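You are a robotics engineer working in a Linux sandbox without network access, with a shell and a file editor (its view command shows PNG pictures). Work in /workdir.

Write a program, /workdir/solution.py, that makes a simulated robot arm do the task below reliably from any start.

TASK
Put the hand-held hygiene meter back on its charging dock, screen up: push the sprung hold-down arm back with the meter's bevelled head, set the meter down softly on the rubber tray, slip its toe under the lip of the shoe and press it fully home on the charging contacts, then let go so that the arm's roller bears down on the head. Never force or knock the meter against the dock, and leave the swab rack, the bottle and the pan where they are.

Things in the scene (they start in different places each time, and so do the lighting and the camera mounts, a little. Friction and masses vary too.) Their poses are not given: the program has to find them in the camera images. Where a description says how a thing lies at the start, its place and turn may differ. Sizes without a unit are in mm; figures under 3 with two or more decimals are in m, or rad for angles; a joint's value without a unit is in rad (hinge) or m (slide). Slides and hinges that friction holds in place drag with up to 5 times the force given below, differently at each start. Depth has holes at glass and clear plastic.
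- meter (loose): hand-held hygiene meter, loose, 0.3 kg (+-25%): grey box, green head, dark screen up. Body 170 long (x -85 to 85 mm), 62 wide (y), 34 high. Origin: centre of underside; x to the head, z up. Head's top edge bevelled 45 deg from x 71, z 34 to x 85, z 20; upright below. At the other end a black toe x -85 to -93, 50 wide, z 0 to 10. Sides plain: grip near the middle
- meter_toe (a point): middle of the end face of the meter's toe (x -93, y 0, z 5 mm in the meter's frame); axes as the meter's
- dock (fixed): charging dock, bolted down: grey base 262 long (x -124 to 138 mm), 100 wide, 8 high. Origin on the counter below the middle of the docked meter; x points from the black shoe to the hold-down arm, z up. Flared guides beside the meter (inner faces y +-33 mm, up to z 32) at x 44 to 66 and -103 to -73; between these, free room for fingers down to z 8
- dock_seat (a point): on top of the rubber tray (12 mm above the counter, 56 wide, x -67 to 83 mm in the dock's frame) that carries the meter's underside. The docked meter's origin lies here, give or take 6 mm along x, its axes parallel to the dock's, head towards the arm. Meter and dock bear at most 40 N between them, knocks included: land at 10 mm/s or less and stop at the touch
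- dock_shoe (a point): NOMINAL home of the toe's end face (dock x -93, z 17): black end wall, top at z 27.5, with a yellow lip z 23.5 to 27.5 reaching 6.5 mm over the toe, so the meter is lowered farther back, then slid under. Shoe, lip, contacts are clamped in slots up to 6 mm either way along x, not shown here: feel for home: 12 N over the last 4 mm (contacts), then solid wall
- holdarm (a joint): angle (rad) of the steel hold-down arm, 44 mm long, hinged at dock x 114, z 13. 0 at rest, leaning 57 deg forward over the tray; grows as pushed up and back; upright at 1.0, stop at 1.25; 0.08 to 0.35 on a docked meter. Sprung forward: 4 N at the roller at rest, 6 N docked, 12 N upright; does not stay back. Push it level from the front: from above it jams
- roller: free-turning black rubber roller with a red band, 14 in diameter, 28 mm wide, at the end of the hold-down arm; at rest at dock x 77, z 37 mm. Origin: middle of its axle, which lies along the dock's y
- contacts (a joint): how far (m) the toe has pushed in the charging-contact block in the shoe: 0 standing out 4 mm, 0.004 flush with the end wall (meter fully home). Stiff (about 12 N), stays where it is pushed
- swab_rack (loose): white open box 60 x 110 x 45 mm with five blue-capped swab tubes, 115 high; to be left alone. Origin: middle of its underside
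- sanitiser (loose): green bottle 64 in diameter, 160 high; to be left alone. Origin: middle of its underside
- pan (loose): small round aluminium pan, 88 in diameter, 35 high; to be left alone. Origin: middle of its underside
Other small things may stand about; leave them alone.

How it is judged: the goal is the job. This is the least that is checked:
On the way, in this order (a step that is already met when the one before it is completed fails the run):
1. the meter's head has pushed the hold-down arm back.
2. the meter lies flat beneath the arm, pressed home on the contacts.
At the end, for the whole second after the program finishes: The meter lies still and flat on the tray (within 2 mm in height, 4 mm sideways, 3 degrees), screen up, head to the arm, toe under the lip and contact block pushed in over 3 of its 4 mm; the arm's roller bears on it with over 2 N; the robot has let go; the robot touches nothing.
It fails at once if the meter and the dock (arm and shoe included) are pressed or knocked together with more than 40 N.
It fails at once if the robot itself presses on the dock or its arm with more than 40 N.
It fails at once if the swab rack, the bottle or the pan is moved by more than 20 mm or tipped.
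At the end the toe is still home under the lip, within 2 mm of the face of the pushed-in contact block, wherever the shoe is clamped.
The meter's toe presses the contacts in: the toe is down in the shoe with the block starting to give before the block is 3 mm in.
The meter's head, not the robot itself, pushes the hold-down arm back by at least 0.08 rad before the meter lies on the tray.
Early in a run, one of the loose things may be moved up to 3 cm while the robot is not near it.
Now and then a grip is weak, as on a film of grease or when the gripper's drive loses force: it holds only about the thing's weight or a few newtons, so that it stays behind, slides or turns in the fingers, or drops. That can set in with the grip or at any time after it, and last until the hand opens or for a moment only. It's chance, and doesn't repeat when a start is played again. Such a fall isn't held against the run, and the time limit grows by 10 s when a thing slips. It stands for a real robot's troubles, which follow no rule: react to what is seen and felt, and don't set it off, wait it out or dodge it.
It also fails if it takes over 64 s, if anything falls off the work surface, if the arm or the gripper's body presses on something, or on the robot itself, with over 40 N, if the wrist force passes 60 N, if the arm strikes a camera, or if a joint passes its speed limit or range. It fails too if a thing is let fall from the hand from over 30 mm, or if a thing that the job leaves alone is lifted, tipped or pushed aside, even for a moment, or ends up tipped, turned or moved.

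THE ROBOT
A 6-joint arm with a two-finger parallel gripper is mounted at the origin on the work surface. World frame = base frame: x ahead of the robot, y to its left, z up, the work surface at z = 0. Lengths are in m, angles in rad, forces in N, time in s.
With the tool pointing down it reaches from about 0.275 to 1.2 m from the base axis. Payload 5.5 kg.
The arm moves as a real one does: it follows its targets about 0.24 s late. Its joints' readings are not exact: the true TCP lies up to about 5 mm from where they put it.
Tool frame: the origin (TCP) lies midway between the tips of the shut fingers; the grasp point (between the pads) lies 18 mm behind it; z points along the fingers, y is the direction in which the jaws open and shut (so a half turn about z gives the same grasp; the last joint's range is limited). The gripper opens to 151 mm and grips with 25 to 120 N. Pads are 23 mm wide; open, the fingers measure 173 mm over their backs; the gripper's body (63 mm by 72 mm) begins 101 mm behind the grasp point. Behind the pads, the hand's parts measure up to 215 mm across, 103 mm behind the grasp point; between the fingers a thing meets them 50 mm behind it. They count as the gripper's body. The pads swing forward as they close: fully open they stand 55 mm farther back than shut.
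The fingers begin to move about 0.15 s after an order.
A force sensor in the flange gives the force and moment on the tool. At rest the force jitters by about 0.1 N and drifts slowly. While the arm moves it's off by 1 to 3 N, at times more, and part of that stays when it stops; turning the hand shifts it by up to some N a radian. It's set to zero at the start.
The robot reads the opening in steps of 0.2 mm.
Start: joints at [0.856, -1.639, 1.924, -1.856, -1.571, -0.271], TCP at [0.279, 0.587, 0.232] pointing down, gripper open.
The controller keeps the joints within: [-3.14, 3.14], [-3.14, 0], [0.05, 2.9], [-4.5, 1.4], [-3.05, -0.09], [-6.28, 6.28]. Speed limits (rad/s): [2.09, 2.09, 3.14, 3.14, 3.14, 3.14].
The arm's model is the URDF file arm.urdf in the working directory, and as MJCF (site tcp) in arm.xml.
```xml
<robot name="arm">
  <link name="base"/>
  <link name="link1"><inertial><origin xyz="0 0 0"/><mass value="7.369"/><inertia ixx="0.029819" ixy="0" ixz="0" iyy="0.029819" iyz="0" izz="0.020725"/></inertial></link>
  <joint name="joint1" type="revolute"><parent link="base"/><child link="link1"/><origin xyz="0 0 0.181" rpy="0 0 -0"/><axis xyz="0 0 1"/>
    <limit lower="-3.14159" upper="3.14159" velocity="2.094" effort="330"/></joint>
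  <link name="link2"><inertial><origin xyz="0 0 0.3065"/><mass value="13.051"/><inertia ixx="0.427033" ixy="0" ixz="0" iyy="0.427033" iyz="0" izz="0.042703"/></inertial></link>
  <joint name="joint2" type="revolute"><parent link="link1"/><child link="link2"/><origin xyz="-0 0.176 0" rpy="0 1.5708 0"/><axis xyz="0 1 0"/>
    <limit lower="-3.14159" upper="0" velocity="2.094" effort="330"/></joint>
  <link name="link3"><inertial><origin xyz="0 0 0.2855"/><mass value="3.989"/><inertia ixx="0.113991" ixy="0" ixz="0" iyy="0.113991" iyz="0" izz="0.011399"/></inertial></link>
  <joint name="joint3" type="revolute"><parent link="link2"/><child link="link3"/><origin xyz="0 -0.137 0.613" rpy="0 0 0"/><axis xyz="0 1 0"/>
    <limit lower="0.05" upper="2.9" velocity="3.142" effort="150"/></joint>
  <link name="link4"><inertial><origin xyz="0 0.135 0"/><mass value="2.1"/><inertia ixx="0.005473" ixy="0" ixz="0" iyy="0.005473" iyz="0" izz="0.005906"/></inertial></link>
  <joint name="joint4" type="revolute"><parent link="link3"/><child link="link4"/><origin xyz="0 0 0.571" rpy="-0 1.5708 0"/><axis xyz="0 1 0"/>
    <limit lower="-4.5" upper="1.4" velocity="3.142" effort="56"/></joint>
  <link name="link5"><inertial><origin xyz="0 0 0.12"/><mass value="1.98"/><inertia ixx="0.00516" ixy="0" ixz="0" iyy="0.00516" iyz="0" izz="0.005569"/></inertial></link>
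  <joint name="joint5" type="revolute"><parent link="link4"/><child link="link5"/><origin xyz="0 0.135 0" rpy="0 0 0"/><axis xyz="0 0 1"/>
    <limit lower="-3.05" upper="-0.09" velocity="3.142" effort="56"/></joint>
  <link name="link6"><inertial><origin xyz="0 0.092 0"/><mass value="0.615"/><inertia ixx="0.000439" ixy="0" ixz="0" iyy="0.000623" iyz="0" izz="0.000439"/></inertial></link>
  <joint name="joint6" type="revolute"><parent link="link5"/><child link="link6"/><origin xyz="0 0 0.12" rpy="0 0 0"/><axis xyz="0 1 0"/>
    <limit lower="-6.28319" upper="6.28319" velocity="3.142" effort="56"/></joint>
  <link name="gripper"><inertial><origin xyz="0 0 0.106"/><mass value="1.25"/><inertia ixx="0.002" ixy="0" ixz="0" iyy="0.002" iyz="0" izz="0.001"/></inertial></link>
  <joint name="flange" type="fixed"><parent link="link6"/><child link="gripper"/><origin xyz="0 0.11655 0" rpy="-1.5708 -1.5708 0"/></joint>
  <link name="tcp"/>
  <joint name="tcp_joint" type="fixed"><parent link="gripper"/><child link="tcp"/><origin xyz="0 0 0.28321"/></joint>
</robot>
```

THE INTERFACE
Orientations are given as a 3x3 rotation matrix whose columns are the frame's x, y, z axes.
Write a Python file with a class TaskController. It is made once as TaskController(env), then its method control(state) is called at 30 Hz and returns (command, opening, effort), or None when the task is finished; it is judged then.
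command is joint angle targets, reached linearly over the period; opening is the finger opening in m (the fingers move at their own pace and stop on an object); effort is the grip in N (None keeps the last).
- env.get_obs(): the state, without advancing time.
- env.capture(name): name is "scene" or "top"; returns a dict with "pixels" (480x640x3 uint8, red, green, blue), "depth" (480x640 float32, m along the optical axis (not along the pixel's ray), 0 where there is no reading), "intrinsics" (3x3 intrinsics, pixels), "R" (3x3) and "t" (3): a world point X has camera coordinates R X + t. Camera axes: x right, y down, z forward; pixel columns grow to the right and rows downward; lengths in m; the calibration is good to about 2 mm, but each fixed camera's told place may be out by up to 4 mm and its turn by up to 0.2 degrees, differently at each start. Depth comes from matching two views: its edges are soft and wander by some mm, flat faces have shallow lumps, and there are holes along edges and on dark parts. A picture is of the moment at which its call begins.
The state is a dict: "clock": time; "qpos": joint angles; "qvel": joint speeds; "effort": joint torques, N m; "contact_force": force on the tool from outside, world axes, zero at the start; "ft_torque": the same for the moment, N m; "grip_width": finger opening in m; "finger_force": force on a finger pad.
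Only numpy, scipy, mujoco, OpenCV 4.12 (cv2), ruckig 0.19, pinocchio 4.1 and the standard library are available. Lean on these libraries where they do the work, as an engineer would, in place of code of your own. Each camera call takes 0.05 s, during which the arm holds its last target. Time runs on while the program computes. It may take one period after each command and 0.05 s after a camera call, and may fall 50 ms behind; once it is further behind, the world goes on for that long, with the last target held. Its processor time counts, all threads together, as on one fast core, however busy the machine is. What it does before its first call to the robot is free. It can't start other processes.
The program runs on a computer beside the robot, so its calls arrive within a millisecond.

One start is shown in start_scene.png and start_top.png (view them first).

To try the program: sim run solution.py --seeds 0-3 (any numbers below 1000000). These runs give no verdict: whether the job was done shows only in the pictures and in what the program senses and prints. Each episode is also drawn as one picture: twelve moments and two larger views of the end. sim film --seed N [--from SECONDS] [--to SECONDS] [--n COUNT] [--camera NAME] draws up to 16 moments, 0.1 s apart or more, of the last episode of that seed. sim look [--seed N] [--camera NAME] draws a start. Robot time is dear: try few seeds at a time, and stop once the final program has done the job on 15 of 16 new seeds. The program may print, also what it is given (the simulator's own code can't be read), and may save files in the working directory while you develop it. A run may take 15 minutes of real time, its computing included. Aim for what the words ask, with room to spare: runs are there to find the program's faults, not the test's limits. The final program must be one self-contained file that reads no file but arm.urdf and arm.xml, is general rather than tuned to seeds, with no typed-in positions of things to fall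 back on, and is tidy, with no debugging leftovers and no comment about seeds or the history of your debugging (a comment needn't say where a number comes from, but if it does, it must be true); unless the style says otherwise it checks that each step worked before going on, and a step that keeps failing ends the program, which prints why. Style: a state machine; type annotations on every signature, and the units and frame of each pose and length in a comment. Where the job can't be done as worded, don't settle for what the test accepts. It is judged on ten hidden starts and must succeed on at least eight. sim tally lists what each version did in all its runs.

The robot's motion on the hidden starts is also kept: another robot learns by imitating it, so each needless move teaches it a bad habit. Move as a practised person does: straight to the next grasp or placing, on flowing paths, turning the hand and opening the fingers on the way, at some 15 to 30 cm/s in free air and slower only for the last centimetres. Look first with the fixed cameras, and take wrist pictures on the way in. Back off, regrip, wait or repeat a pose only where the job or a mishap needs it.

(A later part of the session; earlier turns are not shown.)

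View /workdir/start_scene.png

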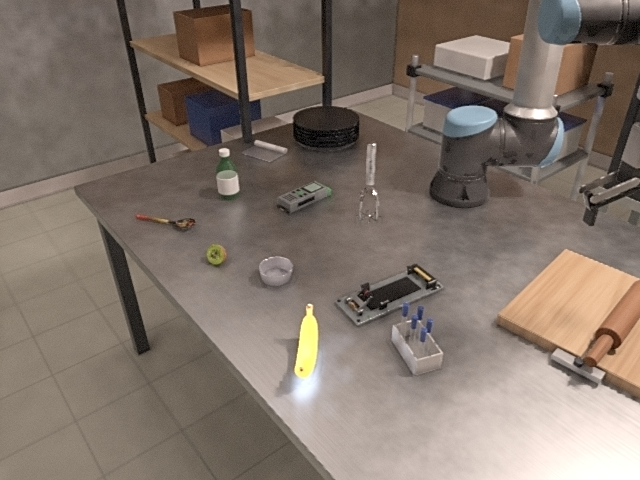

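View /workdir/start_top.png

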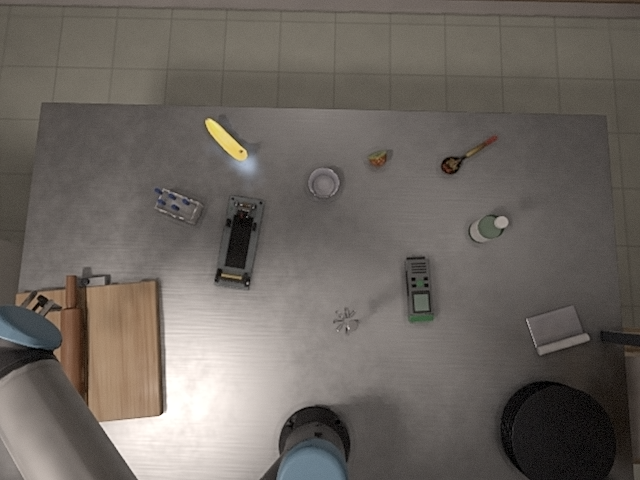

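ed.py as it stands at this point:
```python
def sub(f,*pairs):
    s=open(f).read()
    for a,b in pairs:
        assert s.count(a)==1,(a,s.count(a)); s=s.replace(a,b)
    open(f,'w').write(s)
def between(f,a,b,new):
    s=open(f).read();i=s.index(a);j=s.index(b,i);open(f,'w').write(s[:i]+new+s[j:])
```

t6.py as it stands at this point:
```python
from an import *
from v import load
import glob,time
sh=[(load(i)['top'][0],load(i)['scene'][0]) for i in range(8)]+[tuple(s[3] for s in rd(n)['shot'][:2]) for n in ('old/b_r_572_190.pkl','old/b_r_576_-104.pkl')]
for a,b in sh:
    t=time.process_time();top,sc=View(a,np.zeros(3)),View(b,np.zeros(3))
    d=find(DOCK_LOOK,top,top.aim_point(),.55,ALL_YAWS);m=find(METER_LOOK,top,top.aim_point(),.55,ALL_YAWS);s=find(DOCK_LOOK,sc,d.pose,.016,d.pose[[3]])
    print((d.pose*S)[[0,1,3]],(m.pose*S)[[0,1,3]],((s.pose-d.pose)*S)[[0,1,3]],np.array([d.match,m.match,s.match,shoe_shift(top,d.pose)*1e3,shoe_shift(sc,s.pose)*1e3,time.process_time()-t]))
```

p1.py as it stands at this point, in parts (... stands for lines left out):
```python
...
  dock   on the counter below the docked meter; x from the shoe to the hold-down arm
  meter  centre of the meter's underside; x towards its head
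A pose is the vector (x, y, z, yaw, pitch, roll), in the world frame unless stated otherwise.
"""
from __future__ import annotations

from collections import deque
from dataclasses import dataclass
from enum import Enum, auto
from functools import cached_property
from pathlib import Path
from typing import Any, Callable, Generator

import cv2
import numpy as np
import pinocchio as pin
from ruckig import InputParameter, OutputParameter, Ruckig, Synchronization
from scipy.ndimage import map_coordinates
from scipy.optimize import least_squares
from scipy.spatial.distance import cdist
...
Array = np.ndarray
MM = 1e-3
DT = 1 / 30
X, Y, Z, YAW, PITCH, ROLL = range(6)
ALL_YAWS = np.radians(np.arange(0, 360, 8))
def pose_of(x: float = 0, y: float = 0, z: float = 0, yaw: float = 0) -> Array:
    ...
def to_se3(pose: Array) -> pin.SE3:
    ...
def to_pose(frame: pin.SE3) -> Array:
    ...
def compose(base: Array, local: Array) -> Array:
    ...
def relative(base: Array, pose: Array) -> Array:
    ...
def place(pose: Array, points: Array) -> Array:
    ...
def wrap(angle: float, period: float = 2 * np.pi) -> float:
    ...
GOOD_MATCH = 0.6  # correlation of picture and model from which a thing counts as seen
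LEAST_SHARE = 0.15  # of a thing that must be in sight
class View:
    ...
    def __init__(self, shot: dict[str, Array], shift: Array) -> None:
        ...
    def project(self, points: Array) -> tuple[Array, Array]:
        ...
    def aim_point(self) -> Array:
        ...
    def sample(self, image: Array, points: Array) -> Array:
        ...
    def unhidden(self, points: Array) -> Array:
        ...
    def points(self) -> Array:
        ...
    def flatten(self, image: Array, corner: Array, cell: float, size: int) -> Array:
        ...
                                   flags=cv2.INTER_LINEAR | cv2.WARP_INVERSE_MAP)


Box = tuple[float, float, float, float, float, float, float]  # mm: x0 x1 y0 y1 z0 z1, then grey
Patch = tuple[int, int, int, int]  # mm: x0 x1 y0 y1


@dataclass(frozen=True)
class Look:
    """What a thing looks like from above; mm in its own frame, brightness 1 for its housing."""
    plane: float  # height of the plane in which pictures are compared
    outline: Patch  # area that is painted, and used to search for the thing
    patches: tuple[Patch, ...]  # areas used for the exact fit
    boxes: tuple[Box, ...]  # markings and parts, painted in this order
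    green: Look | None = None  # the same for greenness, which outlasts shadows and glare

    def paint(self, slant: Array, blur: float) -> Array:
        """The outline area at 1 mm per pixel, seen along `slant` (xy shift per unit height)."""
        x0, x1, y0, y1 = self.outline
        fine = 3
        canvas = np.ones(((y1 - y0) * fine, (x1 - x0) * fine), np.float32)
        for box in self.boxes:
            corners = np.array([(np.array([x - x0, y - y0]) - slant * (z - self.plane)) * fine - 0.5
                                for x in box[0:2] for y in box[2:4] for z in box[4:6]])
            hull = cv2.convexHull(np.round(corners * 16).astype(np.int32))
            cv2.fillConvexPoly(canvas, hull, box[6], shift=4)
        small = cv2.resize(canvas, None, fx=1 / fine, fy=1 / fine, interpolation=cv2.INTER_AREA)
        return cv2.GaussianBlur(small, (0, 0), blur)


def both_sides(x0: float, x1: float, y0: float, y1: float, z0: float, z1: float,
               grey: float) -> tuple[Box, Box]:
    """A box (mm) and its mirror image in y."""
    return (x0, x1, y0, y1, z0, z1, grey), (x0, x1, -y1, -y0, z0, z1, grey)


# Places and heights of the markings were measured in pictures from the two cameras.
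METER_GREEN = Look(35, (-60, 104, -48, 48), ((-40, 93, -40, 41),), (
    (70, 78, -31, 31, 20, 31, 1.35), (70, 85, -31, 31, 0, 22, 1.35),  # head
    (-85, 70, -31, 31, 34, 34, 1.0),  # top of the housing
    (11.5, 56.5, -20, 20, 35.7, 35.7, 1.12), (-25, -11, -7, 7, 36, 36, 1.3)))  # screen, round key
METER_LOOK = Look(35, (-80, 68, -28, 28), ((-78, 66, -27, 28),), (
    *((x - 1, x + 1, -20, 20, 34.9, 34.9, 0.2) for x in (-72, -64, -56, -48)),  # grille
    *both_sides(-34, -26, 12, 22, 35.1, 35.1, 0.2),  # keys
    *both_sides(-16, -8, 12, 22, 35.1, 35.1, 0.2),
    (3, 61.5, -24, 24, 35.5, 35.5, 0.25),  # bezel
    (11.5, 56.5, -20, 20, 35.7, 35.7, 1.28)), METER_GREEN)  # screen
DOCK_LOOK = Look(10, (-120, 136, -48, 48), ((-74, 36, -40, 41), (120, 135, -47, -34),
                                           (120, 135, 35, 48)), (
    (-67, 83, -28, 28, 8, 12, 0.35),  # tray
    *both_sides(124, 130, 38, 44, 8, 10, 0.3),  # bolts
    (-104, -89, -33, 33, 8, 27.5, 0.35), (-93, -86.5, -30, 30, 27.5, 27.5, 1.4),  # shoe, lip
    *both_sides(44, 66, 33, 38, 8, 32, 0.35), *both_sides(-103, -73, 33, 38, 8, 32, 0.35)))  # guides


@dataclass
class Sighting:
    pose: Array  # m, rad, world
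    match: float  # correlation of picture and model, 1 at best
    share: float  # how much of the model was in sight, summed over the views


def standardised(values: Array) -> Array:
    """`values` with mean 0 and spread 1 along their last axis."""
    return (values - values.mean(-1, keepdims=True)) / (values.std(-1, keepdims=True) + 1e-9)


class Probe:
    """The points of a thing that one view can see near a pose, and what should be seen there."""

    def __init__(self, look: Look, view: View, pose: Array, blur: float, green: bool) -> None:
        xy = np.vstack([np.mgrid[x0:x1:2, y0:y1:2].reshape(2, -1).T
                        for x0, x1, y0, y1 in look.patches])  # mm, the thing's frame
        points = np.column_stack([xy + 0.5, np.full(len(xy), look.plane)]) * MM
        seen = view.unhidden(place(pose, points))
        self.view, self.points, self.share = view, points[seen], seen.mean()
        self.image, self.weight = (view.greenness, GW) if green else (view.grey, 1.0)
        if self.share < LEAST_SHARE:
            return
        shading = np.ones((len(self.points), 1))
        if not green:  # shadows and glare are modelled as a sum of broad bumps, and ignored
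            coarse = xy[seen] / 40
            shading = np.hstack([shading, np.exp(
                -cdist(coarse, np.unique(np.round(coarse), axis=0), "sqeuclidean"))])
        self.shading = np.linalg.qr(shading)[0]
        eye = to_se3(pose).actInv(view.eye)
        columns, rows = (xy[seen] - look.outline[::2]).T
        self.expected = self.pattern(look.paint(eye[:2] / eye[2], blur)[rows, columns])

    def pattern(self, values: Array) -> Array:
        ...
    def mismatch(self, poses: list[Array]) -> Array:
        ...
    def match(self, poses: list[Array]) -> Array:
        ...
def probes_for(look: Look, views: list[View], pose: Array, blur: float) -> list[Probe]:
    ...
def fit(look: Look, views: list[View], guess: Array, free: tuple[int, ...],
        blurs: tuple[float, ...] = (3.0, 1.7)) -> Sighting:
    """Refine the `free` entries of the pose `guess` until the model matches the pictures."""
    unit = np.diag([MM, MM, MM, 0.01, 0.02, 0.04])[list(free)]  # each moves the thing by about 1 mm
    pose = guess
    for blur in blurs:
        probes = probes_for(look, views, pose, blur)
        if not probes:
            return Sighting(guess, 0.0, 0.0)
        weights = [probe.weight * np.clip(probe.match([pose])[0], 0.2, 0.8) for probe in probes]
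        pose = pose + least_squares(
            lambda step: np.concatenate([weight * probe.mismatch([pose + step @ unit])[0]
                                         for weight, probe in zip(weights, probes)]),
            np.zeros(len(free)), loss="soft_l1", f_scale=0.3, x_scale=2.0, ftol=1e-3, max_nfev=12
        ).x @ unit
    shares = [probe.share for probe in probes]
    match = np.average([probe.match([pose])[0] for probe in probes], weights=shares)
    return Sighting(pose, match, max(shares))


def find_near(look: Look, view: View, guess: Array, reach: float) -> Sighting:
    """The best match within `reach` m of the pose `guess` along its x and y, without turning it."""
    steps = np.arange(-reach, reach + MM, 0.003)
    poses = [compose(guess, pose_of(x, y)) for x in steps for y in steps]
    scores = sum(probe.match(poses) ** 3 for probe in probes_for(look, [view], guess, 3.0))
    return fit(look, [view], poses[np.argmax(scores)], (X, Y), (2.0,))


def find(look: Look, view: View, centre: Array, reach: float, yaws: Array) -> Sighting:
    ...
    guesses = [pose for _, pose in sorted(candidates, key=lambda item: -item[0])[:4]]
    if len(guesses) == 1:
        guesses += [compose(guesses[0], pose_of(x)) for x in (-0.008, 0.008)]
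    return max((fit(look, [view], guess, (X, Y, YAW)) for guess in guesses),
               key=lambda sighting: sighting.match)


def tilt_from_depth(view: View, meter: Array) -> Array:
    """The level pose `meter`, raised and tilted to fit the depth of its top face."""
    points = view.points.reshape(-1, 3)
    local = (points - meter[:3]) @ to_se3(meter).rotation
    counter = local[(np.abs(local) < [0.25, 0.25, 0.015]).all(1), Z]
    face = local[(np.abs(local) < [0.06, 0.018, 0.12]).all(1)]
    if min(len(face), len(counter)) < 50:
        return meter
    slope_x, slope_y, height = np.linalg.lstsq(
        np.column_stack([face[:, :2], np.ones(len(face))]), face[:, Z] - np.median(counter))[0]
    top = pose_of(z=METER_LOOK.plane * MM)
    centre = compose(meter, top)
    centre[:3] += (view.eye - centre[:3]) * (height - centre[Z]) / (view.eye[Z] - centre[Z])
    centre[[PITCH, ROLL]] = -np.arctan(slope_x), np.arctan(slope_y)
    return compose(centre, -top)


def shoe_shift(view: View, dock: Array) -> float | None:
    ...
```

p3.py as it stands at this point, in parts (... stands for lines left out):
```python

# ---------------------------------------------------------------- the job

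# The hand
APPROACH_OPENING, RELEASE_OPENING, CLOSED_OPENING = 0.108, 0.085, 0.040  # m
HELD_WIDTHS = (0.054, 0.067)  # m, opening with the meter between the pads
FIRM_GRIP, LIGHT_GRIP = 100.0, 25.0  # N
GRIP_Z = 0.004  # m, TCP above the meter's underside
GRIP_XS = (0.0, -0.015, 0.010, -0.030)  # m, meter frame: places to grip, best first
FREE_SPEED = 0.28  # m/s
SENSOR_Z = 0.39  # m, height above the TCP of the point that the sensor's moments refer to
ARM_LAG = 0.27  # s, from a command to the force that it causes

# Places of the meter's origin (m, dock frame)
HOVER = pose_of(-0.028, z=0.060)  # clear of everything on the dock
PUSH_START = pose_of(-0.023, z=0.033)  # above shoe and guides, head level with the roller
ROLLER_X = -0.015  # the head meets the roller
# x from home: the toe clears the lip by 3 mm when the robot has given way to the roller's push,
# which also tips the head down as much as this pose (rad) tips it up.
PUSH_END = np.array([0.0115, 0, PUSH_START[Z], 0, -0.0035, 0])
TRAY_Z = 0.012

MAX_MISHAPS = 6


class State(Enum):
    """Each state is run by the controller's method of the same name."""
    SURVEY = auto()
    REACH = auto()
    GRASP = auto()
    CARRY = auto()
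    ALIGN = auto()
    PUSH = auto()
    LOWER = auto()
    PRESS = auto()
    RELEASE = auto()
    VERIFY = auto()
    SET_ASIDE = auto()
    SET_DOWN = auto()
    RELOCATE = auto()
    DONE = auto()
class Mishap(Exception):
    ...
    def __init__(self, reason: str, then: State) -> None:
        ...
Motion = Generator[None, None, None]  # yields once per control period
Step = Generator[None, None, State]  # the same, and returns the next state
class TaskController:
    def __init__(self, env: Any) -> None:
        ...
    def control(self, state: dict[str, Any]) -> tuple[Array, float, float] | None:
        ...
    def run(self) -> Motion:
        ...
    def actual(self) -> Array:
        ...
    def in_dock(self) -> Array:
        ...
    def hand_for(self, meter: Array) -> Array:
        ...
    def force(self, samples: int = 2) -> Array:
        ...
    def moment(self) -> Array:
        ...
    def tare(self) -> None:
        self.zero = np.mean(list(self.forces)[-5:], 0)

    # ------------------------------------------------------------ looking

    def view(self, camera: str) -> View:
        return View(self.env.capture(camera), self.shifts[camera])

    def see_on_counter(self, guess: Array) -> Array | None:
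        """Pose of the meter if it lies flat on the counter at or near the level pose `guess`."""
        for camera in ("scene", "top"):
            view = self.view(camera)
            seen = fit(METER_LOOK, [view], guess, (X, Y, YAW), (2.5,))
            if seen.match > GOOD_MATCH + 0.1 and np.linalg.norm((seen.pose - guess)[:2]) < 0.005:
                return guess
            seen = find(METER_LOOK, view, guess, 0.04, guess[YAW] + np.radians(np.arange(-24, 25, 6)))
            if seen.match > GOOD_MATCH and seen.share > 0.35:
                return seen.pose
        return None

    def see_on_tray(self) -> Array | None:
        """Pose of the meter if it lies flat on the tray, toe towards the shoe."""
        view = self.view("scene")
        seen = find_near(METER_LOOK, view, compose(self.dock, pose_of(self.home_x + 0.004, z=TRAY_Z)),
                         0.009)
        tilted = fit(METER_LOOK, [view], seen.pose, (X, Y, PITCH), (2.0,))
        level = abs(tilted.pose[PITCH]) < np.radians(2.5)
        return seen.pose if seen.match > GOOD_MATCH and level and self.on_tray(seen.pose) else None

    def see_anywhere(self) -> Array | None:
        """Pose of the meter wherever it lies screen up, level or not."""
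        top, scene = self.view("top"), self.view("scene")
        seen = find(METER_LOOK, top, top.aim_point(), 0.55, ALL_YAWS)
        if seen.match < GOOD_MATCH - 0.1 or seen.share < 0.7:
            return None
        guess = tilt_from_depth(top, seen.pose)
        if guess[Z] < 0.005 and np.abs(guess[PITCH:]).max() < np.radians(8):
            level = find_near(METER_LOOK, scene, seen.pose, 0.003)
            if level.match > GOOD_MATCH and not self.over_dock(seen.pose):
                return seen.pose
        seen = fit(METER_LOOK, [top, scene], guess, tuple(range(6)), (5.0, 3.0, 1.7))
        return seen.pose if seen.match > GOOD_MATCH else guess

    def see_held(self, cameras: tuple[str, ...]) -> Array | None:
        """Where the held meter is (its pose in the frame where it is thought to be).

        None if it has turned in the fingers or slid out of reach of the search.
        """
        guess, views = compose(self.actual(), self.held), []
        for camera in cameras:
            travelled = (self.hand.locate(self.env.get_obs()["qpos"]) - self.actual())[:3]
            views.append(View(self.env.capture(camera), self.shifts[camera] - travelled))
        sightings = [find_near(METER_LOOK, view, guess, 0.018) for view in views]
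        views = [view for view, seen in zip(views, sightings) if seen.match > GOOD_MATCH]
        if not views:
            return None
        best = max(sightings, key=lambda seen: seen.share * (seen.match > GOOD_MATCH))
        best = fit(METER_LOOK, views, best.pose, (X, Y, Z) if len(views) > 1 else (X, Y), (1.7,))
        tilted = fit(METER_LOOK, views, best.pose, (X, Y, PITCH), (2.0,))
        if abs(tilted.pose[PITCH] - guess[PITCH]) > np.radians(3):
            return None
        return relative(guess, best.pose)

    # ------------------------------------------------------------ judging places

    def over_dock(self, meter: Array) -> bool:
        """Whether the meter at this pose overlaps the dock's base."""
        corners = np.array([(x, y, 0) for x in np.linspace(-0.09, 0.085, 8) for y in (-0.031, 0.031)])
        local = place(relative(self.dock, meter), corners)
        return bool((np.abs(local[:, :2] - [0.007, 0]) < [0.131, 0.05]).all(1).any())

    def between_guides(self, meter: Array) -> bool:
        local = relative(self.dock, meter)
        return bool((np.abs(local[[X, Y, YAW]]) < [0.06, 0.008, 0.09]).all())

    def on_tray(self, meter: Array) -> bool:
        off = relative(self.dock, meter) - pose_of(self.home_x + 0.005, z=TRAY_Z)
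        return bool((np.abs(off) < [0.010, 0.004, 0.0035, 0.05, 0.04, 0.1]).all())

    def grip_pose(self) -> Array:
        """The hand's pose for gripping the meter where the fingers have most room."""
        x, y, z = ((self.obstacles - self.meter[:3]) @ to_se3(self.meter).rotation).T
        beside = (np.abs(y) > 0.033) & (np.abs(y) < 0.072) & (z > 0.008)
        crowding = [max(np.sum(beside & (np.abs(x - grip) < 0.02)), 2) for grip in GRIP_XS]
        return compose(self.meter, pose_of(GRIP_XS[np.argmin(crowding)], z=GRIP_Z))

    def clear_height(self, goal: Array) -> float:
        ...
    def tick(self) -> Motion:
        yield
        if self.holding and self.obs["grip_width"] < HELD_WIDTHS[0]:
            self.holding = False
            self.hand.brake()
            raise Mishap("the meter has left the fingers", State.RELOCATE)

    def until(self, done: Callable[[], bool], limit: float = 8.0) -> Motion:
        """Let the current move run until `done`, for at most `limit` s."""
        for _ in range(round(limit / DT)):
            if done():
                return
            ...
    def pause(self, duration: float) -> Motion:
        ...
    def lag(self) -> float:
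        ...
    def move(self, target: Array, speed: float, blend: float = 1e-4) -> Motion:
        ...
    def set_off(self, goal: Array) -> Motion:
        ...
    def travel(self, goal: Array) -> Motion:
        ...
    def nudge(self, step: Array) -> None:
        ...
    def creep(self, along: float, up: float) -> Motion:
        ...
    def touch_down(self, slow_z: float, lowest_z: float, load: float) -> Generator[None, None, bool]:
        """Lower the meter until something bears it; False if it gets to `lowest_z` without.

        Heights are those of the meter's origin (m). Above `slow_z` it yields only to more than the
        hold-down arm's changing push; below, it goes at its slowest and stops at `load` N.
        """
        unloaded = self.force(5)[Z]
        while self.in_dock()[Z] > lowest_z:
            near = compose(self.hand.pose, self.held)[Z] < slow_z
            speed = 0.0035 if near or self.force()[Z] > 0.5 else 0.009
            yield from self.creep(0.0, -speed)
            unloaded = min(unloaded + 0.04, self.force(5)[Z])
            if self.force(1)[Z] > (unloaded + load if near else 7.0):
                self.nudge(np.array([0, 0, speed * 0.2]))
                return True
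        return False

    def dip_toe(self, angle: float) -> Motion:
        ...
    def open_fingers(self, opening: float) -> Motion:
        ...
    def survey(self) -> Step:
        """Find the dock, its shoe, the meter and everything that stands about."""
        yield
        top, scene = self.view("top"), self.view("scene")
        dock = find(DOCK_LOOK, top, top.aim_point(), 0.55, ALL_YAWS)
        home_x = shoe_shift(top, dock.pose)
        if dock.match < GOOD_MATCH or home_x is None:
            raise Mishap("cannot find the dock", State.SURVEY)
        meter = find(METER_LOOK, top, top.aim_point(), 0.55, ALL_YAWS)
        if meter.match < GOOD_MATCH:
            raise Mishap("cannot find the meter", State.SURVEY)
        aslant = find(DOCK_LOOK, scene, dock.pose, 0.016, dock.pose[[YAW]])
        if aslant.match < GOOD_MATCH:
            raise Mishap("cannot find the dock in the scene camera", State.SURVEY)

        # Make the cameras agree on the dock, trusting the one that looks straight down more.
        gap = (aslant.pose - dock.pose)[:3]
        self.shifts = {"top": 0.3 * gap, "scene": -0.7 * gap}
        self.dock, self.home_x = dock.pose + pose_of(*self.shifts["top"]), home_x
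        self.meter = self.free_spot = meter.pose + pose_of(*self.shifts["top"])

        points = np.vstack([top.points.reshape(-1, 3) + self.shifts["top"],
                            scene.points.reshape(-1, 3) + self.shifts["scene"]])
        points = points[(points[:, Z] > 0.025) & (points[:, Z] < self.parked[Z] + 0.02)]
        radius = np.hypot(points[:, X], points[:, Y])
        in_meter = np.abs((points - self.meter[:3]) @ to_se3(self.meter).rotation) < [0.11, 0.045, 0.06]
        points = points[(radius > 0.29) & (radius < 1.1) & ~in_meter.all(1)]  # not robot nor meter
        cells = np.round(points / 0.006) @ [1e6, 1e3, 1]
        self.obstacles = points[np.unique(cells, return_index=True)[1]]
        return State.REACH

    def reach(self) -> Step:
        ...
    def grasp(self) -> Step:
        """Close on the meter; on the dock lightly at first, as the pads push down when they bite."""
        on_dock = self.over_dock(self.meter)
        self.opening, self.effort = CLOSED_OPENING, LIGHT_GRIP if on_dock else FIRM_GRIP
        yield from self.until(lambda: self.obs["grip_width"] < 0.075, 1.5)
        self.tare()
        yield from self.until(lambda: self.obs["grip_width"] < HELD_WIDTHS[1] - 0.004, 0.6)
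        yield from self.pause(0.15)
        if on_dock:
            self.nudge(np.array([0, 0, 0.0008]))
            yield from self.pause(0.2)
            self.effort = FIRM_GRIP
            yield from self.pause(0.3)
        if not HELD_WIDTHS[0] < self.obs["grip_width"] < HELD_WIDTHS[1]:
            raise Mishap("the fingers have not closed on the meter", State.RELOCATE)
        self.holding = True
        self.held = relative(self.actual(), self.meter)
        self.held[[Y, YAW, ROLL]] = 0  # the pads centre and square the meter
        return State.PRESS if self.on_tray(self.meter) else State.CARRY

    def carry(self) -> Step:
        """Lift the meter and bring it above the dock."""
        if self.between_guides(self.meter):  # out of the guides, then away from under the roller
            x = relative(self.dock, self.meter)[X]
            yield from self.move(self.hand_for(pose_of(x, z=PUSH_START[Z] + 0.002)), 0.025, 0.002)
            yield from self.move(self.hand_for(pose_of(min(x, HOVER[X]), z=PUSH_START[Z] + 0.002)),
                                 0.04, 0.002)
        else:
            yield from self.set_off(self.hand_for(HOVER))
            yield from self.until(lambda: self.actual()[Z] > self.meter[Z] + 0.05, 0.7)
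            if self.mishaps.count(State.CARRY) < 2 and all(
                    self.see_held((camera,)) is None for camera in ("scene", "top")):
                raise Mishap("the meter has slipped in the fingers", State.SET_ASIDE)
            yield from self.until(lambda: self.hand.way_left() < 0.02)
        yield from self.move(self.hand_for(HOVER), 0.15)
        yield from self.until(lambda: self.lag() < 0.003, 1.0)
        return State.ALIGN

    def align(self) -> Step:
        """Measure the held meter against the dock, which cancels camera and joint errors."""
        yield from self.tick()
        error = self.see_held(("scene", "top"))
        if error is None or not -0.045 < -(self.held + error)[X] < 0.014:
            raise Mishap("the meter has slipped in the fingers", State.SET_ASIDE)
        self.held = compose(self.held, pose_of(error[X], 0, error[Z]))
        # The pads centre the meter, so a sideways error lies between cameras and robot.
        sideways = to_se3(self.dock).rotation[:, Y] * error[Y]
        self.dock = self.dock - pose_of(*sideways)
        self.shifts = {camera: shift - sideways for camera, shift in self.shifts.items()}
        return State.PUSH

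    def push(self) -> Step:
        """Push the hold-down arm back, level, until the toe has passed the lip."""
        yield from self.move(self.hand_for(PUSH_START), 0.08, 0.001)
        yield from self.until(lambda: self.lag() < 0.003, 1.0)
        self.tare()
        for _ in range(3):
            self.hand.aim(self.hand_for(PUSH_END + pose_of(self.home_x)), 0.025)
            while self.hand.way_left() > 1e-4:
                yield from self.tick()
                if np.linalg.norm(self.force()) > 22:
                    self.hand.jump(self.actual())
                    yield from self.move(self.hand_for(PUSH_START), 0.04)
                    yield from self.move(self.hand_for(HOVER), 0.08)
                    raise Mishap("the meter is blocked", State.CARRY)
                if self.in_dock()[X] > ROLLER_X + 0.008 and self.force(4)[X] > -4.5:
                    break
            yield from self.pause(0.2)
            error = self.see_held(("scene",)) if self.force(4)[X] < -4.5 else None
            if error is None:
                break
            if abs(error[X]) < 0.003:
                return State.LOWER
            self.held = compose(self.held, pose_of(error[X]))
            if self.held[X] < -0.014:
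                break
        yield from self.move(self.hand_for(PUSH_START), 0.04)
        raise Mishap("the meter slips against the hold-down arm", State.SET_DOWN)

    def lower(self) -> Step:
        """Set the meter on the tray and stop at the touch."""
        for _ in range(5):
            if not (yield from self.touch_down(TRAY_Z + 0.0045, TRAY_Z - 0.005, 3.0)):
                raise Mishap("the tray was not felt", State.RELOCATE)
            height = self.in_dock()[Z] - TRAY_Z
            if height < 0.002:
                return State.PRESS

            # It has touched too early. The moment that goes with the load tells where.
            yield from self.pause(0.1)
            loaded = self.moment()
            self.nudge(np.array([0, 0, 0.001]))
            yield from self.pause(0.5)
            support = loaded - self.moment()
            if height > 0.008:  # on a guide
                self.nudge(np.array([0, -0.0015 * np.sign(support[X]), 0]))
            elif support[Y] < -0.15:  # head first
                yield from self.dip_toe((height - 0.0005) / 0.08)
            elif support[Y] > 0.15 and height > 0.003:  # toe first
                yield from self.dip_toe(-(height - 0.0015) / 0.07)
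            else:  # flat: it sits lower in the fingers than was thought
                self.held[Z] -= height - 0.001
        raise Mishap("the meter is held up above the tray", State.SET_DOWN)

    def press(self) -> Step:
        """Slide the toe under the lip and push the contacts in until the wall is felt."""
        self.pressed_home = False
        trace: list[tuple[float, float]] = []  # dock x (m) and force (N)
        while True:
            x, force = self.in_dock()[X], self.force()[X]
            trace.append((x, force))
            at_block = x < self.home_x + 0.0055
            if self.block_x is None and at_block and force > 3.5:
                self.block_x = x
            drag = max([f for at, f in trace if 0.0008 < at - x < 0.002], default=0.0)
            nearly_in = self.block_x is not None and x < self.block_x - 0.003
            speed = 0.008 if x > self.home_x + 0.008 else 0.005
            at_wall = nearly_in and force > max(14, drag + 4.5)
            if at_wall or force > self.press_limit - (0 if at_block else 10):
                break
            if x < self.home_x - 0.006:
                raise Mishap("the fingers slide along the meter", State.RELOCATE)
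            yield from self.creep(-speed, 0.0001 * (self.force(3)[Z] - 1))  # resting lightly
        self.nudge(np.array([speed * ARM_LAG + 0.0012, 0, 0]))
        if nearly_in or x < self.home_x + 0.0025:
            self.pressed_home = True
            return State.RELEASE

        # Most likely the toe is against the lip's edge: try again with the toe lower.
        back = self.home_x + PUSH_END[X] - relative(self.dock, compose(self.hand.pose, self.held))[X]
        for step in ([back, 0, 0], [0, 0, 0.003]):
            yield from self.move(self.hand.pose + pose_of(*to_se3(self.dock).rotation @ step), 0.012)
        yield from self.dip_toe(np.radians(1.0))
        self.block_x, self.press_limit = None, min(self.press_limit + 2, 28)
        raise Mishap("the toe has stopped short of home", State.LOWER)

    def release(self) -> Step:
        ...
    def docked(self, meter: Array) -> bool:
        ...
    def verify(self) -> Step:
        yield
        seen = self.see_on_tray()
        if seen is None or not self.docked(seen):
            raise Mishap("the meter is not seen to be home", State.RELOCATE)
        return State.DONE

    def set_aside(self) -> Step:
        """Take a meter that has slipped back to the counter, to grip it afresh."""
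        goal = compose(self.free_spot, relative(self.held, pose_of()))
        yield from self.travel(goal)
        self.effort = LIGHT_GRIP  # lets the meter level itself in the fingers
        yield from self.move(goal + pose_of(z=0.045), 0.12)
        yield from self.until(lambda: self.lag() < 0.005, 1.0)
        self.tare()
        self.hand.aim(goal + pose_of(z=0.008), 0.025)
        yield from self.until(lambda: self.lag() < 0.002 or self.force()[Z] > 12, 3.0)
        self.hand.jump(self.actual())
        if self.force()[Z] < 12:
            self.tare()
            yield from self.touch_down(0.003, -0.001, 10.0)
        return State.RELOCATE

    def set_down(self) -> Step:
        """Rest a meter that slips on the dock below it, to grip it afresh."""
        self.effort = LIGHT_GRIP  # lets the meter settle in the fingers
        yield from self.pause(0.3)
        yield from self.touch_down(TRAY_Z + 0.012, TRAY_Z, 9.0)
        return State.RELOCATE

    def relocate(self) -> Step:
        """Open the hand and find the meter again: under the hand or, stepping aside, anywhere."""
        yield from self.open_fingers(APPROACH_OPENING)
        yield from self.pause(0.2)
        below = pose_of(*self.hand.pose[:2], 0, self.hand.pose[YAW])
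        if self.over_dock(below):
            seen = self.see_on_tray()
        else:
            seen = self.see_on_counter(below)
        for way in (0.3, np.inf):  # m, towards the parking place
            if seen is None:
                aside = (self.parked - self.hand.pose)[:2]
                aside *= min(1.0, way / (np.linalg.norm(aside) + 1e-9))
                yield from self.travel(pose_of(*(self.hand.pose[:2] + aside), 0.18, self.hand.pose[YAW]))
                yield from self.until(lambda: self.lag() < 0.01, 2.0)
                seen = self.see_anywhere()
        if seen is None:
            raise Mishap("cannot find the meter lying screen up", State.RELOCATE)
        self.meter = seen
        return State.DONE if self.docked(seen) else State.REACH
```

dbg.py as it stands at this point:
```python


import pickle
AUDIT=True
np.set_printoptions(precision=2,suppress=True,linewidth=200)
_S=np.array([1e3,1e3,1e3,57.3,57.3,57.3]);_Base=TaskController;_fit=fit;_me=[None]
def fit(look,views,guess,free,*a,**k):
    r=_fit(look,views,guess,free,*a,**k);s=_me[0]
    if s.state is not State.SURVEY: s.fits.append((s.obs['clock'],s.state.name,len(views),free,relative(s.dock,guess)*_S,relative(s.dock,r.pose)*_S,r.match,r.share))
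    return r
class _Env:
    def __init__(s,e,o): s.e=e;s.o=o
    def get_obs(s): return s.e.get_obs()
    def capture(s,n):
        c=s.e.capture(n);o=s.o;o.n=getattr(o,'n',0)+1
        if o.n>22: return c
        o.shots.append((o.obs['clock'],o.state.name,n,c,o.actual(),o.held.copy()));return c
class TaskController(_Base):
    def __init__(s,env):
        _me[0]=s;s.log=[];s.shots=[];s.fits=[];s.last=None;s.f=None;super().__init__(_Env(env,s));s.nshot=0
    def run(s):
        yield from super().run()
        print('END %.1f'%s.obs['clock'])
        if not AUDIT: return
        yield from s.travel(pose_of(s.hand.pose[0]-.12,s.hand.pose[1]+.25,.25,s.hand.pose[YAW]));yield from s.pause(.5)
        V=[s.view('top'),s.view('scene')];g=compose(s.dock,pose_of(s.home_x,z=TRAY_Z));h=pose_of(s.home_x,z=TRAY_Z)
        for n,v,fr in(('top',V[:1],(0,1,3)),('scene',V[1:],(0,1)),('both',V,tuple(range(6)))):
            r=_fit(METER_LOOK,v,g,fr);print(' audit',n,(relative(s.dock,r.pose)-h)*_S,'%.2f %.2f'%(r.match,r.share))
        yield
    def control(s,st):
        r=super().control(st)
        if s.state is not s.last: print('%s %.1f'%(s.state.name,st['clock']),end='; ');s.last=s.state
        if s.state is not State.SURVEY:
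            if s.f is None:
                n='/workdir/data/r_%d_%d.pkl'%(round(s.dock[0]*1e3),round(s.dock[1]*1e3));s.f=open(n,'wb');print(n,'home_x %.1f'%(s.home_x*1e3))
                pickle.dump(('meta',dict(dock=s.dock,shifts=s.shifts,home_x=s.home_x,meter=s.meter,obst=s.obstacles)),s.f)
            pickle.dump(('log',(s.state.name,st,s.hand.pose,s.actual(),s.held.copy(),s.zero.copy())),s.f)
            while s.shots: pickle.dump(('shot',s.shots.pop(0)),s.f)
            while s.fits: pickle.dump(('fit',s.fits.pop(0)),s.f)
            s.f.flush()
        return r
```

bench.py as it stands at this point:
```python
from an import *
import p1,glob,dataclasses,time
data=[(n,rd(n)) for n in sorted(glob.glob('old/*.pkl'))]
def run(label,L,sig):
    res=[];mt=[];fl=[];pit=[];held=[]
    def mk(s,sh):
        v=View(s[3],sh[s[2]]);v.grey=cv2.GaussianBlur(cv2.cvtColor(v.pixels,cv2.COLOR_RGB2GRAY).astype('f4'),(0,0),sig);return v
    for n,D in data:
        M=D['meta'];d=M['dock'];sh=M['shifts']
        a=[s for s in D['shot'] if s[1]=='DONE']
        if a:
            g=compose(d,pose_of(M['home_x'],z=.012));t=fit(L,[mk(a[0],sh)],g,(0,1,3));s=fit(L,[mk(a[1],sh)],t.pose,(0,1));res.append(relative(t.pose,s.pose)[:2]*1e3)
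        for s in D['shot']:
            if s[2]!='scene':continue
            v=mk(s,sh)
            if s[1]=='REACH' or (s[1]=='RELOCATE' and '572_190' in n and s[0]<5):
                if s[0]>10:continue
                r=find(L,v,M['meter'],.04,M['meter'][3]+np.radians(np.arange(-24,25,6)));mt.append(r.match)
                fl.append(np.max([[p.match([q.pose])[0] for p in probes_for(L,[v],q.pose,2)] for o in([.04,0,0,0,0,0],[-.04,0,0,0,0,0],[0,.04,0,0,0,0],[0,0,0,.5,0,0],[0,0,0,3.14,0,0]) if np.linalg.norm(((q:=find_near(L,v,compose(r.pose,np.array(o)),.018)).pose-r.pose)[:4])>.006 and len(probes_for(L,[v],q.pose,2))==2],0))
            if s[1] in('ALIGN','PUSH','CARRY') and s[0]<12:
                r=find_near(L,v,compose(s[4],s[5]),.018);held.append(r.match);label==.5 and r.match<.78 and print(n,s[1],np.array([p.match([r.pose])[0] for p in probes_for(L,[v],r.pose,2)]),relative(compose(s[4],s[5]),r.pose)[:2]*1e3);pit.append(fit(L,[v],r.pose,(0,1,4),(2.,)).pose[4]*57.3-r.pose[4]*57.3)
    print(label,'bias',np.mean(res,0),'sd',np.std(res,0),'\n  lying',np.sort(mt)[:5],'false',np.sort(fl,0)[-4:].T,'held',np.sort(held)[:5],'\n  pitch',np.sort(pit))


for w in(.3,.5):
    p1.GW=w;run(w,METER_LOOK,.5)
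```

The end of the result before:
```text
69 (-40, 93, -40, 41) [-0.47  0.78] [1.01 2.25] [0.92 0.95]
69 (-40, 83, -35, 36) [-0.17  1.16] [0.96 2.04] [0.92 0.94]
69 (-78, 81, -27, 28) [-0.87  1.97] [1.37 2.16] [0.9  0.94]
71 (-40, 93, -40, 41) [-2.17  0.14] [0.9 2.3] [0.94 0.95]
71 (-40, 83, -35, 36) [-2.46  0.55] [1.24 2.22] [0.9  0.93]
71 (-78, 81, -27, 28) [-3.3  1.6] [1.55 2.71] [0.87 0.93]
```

```bash
cd /workdir; python3 - <<'E'
from ed import *
between('p1.py','METER_GREEN =','METER_LOOK =','''METER_GREEN = Look(35, (-44, 100, -44, 44), ((-40, 93, -40, 41),), (
    *((68.5, x, -31, 31, 0, 105 - x, 1.35) for x in (71, 75, 80, 85)),  # bevelled head
    (11.5, 56.5, -20, 20, 35.7, 35.7, 1.12), (-25, -11, -7, 7, 36, 36, 1.3)))  # screen, round key
''')
between('p1.py','@dataclass\nclass Sighting','def standardised','''@dataclass
class Sighting:
    pose: Array  # m, rad, world
    grey_match: float = 0.0  # correlation of picture and model
    green_match: float = 0.0
    share: float = 0.0  # how much of the thing was in sight

    @property
    def match(self) -> float:
        """Green alone is less telling, as the green parts are few and large."""
        return max(self.grey_match, self.green_match - 0.28)

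    @property
    def good(self) -> bool:
        return self.match > GOOD_MATCH

    @property
    def crisp(self) -> bool:
        """Whether the fine markings were seen, which give the pose to within a mm."""
        return self.grey_match > GOOD_MATCH - 0.1


''')
sub('p1.py',('GW=.5\n',''),('(view.greenness, GW) if green','(view.greenness, 0.4) if green'),
('''        xy = np.vstack([np.mgrid[x0:x1:2, y0:y1:2].reshape(2, -1).T''','''        step = 4 if green else 2
        xy = np.vstack([np.mgrid[x0:x1:step, y0:y1:step].reshape(2, -1).T'''),
('self.view, self.points, self.share = view, points[seen], seen.mean()','self.view, self.green, self.points, self.share = view, green, points[seen], seen.mean()'),
('self.image, self.weight = (view.greenness, 0.4) if green else (view.grey, 1.0)','self.image = view.greenness if green else view.grey'),
('weights = [probe.weight * np.clip(probe.match([pose])[0], 0.2, 0.8) for probe in probes]','weights = [0.5 if probe.green else np.clip(probe.match([pose])[0], 0.2, 0.8)\n                   for probe in probes]'),
('return Sighting(guess, 0.0, 0.0)','return Sighting(guess)'),
('''    shares = [probe.share for probe in probes]
    match = np.average([probe.match([pose])[0] for probe in probes], weights=shares)
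    return Sighting(pose, match, max(shares))''','''    grey, green = ([probe.match([pose])[0] for probe in probes if probe.green == kind] or [0.0]
                   for kind in (False, True))
    return Sighting(pose, np.mean(grey), np.mean(green), probes[0].share)'''),
('''    steps = np.arange(-reach, reach + MM, 0.003)''','''    steps = np.arange(-reach, reach + MM, 0.004)'''),
('''(X, Y), (2.0,))


def find(''','''(X, Y), (2.5,))


def find('''))
between('p1.py','def find(','def tilt_from','''def scan(look: Look, view: View, image: Array, centre: Array, reach: float, yaws: Array) -> list[Array]:
    """Rough level poses at which `image` looks most like the thing, one per yaw, best first."""
    cell = 4  # mm
    eye = to_se3(centre).actInv(view.eye)
    template = cv2.resize(look.paint(eye[:2] / eye[2], 2.0), None, fx=1 / cell, fy=1 / cell,
                          interpolation=cv2.INTER_AREA)
    height, width = template.shape
    half = int(reach / MM / cell) + max(-look.outline[0], look.outline[1]) // cell + 1
    rise = view.points[..., Z] - centre[Z] - look.plane * MM
    on_level = ((rise > -0.018) & (rise < 0.035)).astype(np.float32)
    candidates = []
    for yaw in yaws:
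        corner = compose(pose_of(*centre[:3], yaw),
                         pose_of(-half * cell * MM, -half * cell * MM, look.plane * MM))
        scores = cv2.matchTemplate(view.flatten(image, corner, cell * MM, 2 * half), template,
                                   cv2.TM_CCOEFF_NORMED)
        level = cv2.blur(view.flatten(on_level, corner, cell * MM, 2 * half), (width, height),
                         anchor=(0, 0))[:scores.shape[0], :scores.shape[1]]
        _, score, _, (column, row) = cv2.minMaxLoc(scores * (level > 0.45))
        origin = np.array([(column - 0.5) * cell - look.outline[0],
                           (row - 0.5) * cell - look.outline[2], -look.plane]) * MM
        candidates.append((score, compose(corner, pose_of(*origin))))
    return [pose for _, pose in sorted(candidates, key=lambda item: -item[0])]


def find(look: Look, view: View, centre: Array, reach: float, yaws: Array) -> Sighting:
    """The best level pose within about `reach` m of the pose `centre`, trying the given yaws."""
    best = Sighting(centre)
    for layer, image in ((look, view.grey), (look.green, view.greenness)):
        if layer and not best.good:
            guesses = scan(layer, view, image, centre, reach, yaws)[:3]
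            if len(guesses) == 1:
                guesses += [compose(guesses[0], pose_of(x)) for x in (-0.008, 0.008)]
            best = max([best] + [fit(look, [view], guess, (X, Y, YAW)) for guess in guesses],
                       key=lambda seen: seen.match)
    return best


''')
between('p3.py','    def see_on_counter','    # ------------------------------------------------------------ judging','''    def see_on_counter(self, guess: Array) -> Array | None:
        """Pose of the meter if it lies flat on the counter at or near the level pose `guess`."""
        for camera in ("scene", "top"):
            view = self.view(camera)
            seen = fit(METER_LOOK, [view], guess, (X, Y, YAW), (2.5,))
            moved = relative(guess, seen.pose)
            if seen.good and np.linalg.norm(moved[:2]) < 0.005 and abs(moved[YAW]) < 0.06:
                return guess
            seen = find(METER_LOOK, view, guess, 0.04, guess[YAW] + np.radians(np.arange(-24, 25, 6)))
            if seen.good and seen.share > 0.35:
                return seen.pose
        return None

    def see_in_dock(self) -> Array | None:
        """Pose of the meter if it lies between the guides, flat on the tray or toe on the shoe."""
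        view = self.view("scene")
        flat = compose(self.dock, pose_of(self.home_x + 0.004, z=TRAY_Z))
        seen = find_near(METER_LOOK, view, flat, 0.008)
        if seen.good and self.on_tray(seen.pose) and not is_tilted(seen, [view]):
            return seen.pose
        seen = find_near(METER_LOOK, view, self.propped(HOVER[X]), 0.028)
        x = relative(self.dock, seen.pose)[X]
        seen = fit(METER_LOOK, [view], self.propped(x), (X, Y))
        centred = abs(relative(self.dock, seen.pose)[Y]) < 0.004
        return seen.pose if seen.good and centred and not is_tilted(seen, [view]) else None

    def see_anywhere(self) -> Array | None:
        """Pose of the meter wherever it lies screen up, level or not."""
        top, scene = self.view("top"), self.view("scene")
        seen = find(METER_LOOK, top, top.aim_point(), 0.55, ALL_YAWS)
        if not seen.crisp or seen.share < 0.7:
            return None
        guess = tilt_from_depth(top, seen.pose)
        if guess[Z] < 0.005 and np.abs(guess[PITCH:]).max() < 0.14 and not self.over_dock(seen.pose):
            return seen.pose
        seen = fit(METER_LOOK, [top, scene], guess, tuple(range(6)), (5.0, 3.0, 1.7))
        return seen.pose if seen.crisp else guess

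    def see_held(self, cameras: tuple[str, ...]) -> Sighting | None:
        """The held meter, its pose given in the frame where it is thought to be.

        None if it has turned in the fingers or slid out of reach of the search.
        """
        guess, found = compose(self.actual(), self.held), []
        views = []
        for camera in cameras:  # each picture is referred back to the hand's place at this moment
            travelled = (self.hand.locate(self.env.get_obs()["qpos"]) - self.actual())[:3]
            views.append(View(self.env.capture(camera), self.shifts[camera] - travelled))
        found = [(view, find_near(METER_LOOK, view, guess, 0.016)) for view in views]
        found = [(view, seen) for view, seen in found if seen.good]
        found = [(view, seen) for view, seen in found if seen.crisp] or found[-1:]
        if not found:
            return None
        views = [view for view, _ in found]
        seen = fit(METER_LOOK, views, found[-1][1].pose, (X, Y, Z)[:len(views) + 1], (2.5, 1.7))
        return None if is_tilted(seen, views) else replace(seen, pose=relative(guess, seen.pose))

''')
sub('p1.py',('import dataclass\n','import dataclass, replace\n'),
('def tilt_from_depth','''def is_tilted(meter: Sighting, views: list[View]) -> bool:
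    """Whether the pictures show the meter clearly pitched against the pose of this sighting."""
    if not meter.crisp:
        return False
    pitch = fit(METER_LOOK, views, meter.pose, (X, Y, PITCH), (2.0,)).pose[PITCH]
    return abs(pitch - meter.pose[PITCH]) > np.radians(3)


def tilt_from_depth'''))
sub('p3.py',
('guess, found = compose(self.actual(), self.held), []\n        views = []','guess, views = compose(self.actual(), self.held), []'),
('dock.match < GOOD_MATCH','not dock.good'),('meter.match < GOOD_MATCH','not meter.good'),('aslant.match < GOOD_MATCH','not aslant.good'),
('[0.010, 0.004, 0.0035, 0.05, 0.04, 0.1]','[0.010, 0.0055, 0.0035, 0.05, 0.04, 0.1]'),
('''    def grip_pose''','''    def propped(self, x: float) -> Array:
        """Pose of the meter at dock `x` (m) with its head on the tray and its rear on the lip."""
        pitch = np.arctan2(LIP_TOP[Z] - TRAY_Z, x + 0.085 - self.home_x - LIP_TOP[X])
        return compose(self.dock, np.array([x, 0, TRAY_Z + 0.085 * np.sin(pitch), 0, pitch, 0]))

    def grip_pose'''),
('TRAY_Z = 0.012\n','TRAY_Z = 0.012\nLIP_TOP = pose_of(-0.0865, z=0.0275)  # the lip\'s upper edge, x from home\n'),
('PUSH_START = pose_of(-0.023,','ABOVE_GUIDES = pose_of(-0.028, z=0.042)\nPUSH_START = pose_of(-0.021,'),
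('''            raise Mishap("the meter has left the fingers", State.RELOCATE)
''','''            raise Mishap("the meter has left the fingers", State.RELOCATE)
        if self.state is State.CARRY and self.obs["finger_force"] < WEAK_GRIP:
            self.hand.brake()
            in_dock = self.between_guides(compose(self.actual(), self.held))
            low = self.in_dock()[Z] < ABOVE_GUIDES[Z]
            raise Mishap("the grip has weakened", State.SET_DOWN if in_dock and low else State.SET_ASIDE)
'''),
('GRIP_Z = 0.004','WEAK_GRIP = 70.0  # N: a pad force below this is not the firm grip that was ordered\nGRIP_Z = 0.004'),
('''            unloaded = min(unloaded + 0.04, self.force(5)[Z])
''','''            unloaded = min(unloaded + 0.04 if near else np.inf, self.force(5)[Z])
'''),
('''        self.holding = True
''','''        if self.obs["finger_force"] < WEAK_GRIP:
            raise Mishap("the grip is weak", State.RELOCATE)
        self.holding = True
'''),
('''        if self.between_guides(self.meter):  # out of the guides, then away from under the roller
            x = relative(self.dock, self.meter)[X]
''','''        if self.between_guides(compose(self.actual(), self.held)):
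            x = self.in_dock()[X]  # out of the guides, then away from under the roller
'''),
('''        seen = self.see_on_tray()
        if seen is None or''','''        seen = self.see_in_dock()
        if seen is None or'''),('seen = self.see_on_tray()','seen = self.see_in_dock()'),
('''        yield from self.travel(goal)
        self.effort = LIGHT_GRIP  # lets the meter level itself in the fingers
        yield from self.move(goal + pose_of(z=0.045), 0.12)
''','''        if np.linalg.norm((goal - self.hand.pose)[:2]) > 0.03:
            yield from self.travel(goal)
        self.effort = LIGHT_GRIP  # lets the meter level itself in the fingers
        yield from self.move(goal + pose_of(z=np.clip((self.hand.pose - goal)[Z], 0.008, 0.045)), 0.12)
'''),
('''        yield from self.pause(0.3)
        yield from self.touch_down(TRAY_Z + 0.012''','''        if self.in_dock()[Z] > LIP_TOP[Z]:  # its rear will rest on the shoe: lower the head as well
            meter = relative(self.dock, compose(self.hand.pose, self.held))
            meter[PITCH] = self.propped(meter[X])[PITCH]
            yield from self.move(self.hand_for(meter), 0.01)
        yield from self.pause(0.3)
        yield from self.touch_down(TRAY_Z + 0.012'''),
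)
between('p3.py','    def align(','    def press(','''    def align(self) -> Step:
        """Measure the held meter against the dock, which cancels camera and joint errors."""
        yield from self.tick()
        seen = self.see_held(("scene", "top"))
        if seen is None or not GRIPPABLE[0] < -(self.held + seen.pose)[X] < GRIPPABLE[1]:
            raise Mishap("the meter has slipped in the fingers", State.SET_ASIDE)
        if abs(seen.pose[Y]) > 0.010 and State.ALIGN not in self.mishaps:  # how a sag looks aslant
            raise Mishap("the meter seems to have sagged in the fingers", State.SET_ASIDE)
        self.held = compose(self.held, pose_of(seen.pose[X], 0, seen.pose[Z]))
        # The pads centre the meter, so a sideways error lies between cameras and robot.
        sideways = to_se3(self.dock).rotation[:, Y] * seen.pose[Y]
        self.dock = self.dock - pose_of(*sideways)
        self.shifts = {camera: shift - sideways for camera, shift in self.shifts.items()}
        return State.PUSH

    def push(self) -> Step:
        """Push the hold-down arm back, level, until the toe has passed the lip."""
        yield from self.move(self.hand_for(ABOVE_GUIDES), 0.07, 0.001)
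        self.tare()
        self.hand.aim(self.hand_for(PUSH_START), 0.018)
        yield from self.until(lambda: self.lag() < 0.003 or self.force(1)[Z] > 5, 2.0)
        if self.force(1)[Z] > 5:
            self.hand.jump(self.actual() + pose_of(z=0.003))
            raise Mishap("the meter hangs too low", State.SET_ASIDE)
        self.tare()
        for _ in range(3):
            self.hand.aim(self.hand_for(PUSH_END + pose_of(self.home_x)), 0.025)
            while self.hand.way_left() > 1e-4:
                yield from self.tick()
                if np.linalg.norm(self.force()) > 22:
                    self.hand.jump(self.actual())
                    raise Mishap("the meter is blocked", State.CARRY)
                if self.in_dock()[X] > ROLLER_X + 0.008 and self.force(4)[X] > -4.5:
                    yield from self.move(self.hand_for(PUSH_START), 0.04)
                    raise Mishap("the meter slides back from the hold-down arm", State.SET_DOWN)
            yield from self.pause(0.15)
            seen = self.see_held(("scene",))
            if seen is None or (seen.crisp and abs(seen.pose[Y]) > 0.005):
                if State.PUSH in self.mishaps:  # looked into before: leave it to the touch
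                    return State.LOWER
                break
            if seen.pose[X] > -0.003:
                return State.LOWER
            self.held = compose(self.held, pose_of(seen.pose[X]))
            if -self.held[X] > GRIPPABLE[1]:
                break
        raise Mishap("the meter has shifted in the fingers", State.CARRY)

    def lower(self) -> Step:
        """Set the meter on the tray and stop at the touch."""
        for _ in range(6):
            if not (yield from self.touch_down(TRAY_Z + 0.0045, TRAY_Z - 0.005, 3.0)):
                raise Mishap("the tray was not felt", State.RELOCATE)
            height = self.in_dock()[Z] - TRAY_Z
            if height < 0.002:
                return State.PRESS

            # It has touched too early. The moment that goes with the load tells where.
            yield from self.pause(0.1)
            loaded = self.moment()
            self.nudge(np.array([0, 0, 0.001]))
            yield from self.pause(0.5)
            support = loaded - self.moment()
            if height > 0.008:  # on a guide or, if it has slipped back, on the lip
                seen = self.see_held(("scene",))
                if seen is None or seen.pose[X] < -0.003:
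                    break
                self.nudge(np.array([0, -0.002 * np.sign(support[X]), 0]))
            elif support[Y] < -0.15:  # head first
                yield from self.dip_toe((height - 0.0005) / 0.08)
            elif support[Y] > 0.15 and height > 0.003:  # toe first
                yield from self.dip_toe(-(height - 0.0015) / 0.07)
            else:  # flat: it sits lower in the fingers than was thought
                self.held[Z] -= height - 0.001
        raise Mishap("the meter is held up above the tray", State.CARRY)

''')
sub('p3.py',('FREE_SPEED = ','GRIPPABLE = (-0.045, 0.014)  # m, meter frame: grips that keep the fingers clear of the guides\nFREE_SPEED = '))
s=open('dbg.py').read().replace("r.match,r.share))\n    return r","r.grey_match,r.green_match))\n    return r");open('dbg.py','w').write(s)
s=open('bench.py').read().replace("(.3,.5)","(.5,)").replace("r.match<.78","r.match<.72");open('bench.py','w').write(s)
E
export OMP_NUM_THREADS=1; python3 bench.py; python3 t6.py
```

```text
old/c_r_438_206.pkl ALIGN [0.05 0.96] [-2.54  0.11]
old/c_r_438_206.pkl PUSH [0.2  0.94] [ 0.09 -0.38]
old/c_r_573_190.pkl ALIGN [0.63 0.95] [ 0.35 -0.54]
old/c_r_573_190.pkl PUSH [0.55 0.91] [-0.48 -0.65]
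0.5 bias [-0.02  0.09] sd [0.53 0.54] 
  lying [0.65 0.68 0.72 0.72 0.74] false [[0.4  0.41 0.43 0.43]
 [0.74 0.75 0.76 0.79]] held [0.63 0.66 0.67 0.68 0.75] 
  pitch [-1.92 -1.29 -0.46 -0.43 -0.43 -0.39 -0.38 -0.28 -0.25 -0.2  -0.15 -0.15 -0.14 -0.1  -0.09 -0.07 -0.07 -0.02  0.02  0.12  0.14  0.15  0.17  0.19  0.24  0.26  0.28  0.35  0.44  0.49  0.5   0.55  0.62
  0.63  0.64  0.73  0.78  0.81  1.07  1.94]
[488.14 248.92 -22.31] [705.31 -58.24  89.26] [-12.47  -3.35  -0.13] [ 0.94  0.97  0.94 -5.16 -5.46  1.65]
[ 570.07 -150.28   20.49] [ 559.75  204.05 -131.37] [ 7.66 -5.09  0.1 ] [ 0.93  0.97  0.9  -2.9  -3.09  1.49]
[523.01 200.57 -18.87] [ 559.84 -150.71 -157.77] [-3.1   7.44  0.02] [ 0.95  0.96  0.95 -0.34  0.19  1.65]
[ 567.76 -120.05    3.61] [ 515.03  253.99 -178.27] [1.24 2.82 0.04] [0.94 0.95 0.9  5.43 5.96 1.41]
[529.29 222.96 -19.22] [ 566.   -115.46  -58.94] [-7.42 -5.84 -0.01] [0.94 0.96 0.86 4.89 3.6  1.19]
[ 507.49 -296.41  -10.04] [633.38 121.72 -31.36] [  0.83 -10.76  -0.13] [ 0.93  0.96  0.85 -2.66 -4.16  1.2 ]
[543.16 293.51  -5.57] [ 581.41 -185.39  -71.54] [ 4.83  0.94 -0.3 ] [ 0.94  0.96  0.94 -5.63 -5.54  1.17]
[ 548.27 -182.86  -12.56] [561.1  351.99  69.68] [-8.18  1.64 -0.65] [ 0.93  0.95  0.89 -3.24 -3.5   1.43]
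[571.75 189.28  13.17] [ 562.59 -201.85  -21.47] [3.77 2.58 0.5 ] [ 0.94  0.96  0.82 -5.22 -5.5   1.2 ]
[ 577.5  -106.08   12.47] [496.14 168.05  57.28] [-3.42  6.43  0.1 ] [0.93 0.96 0.89 3.08 3.4  1.62]
```

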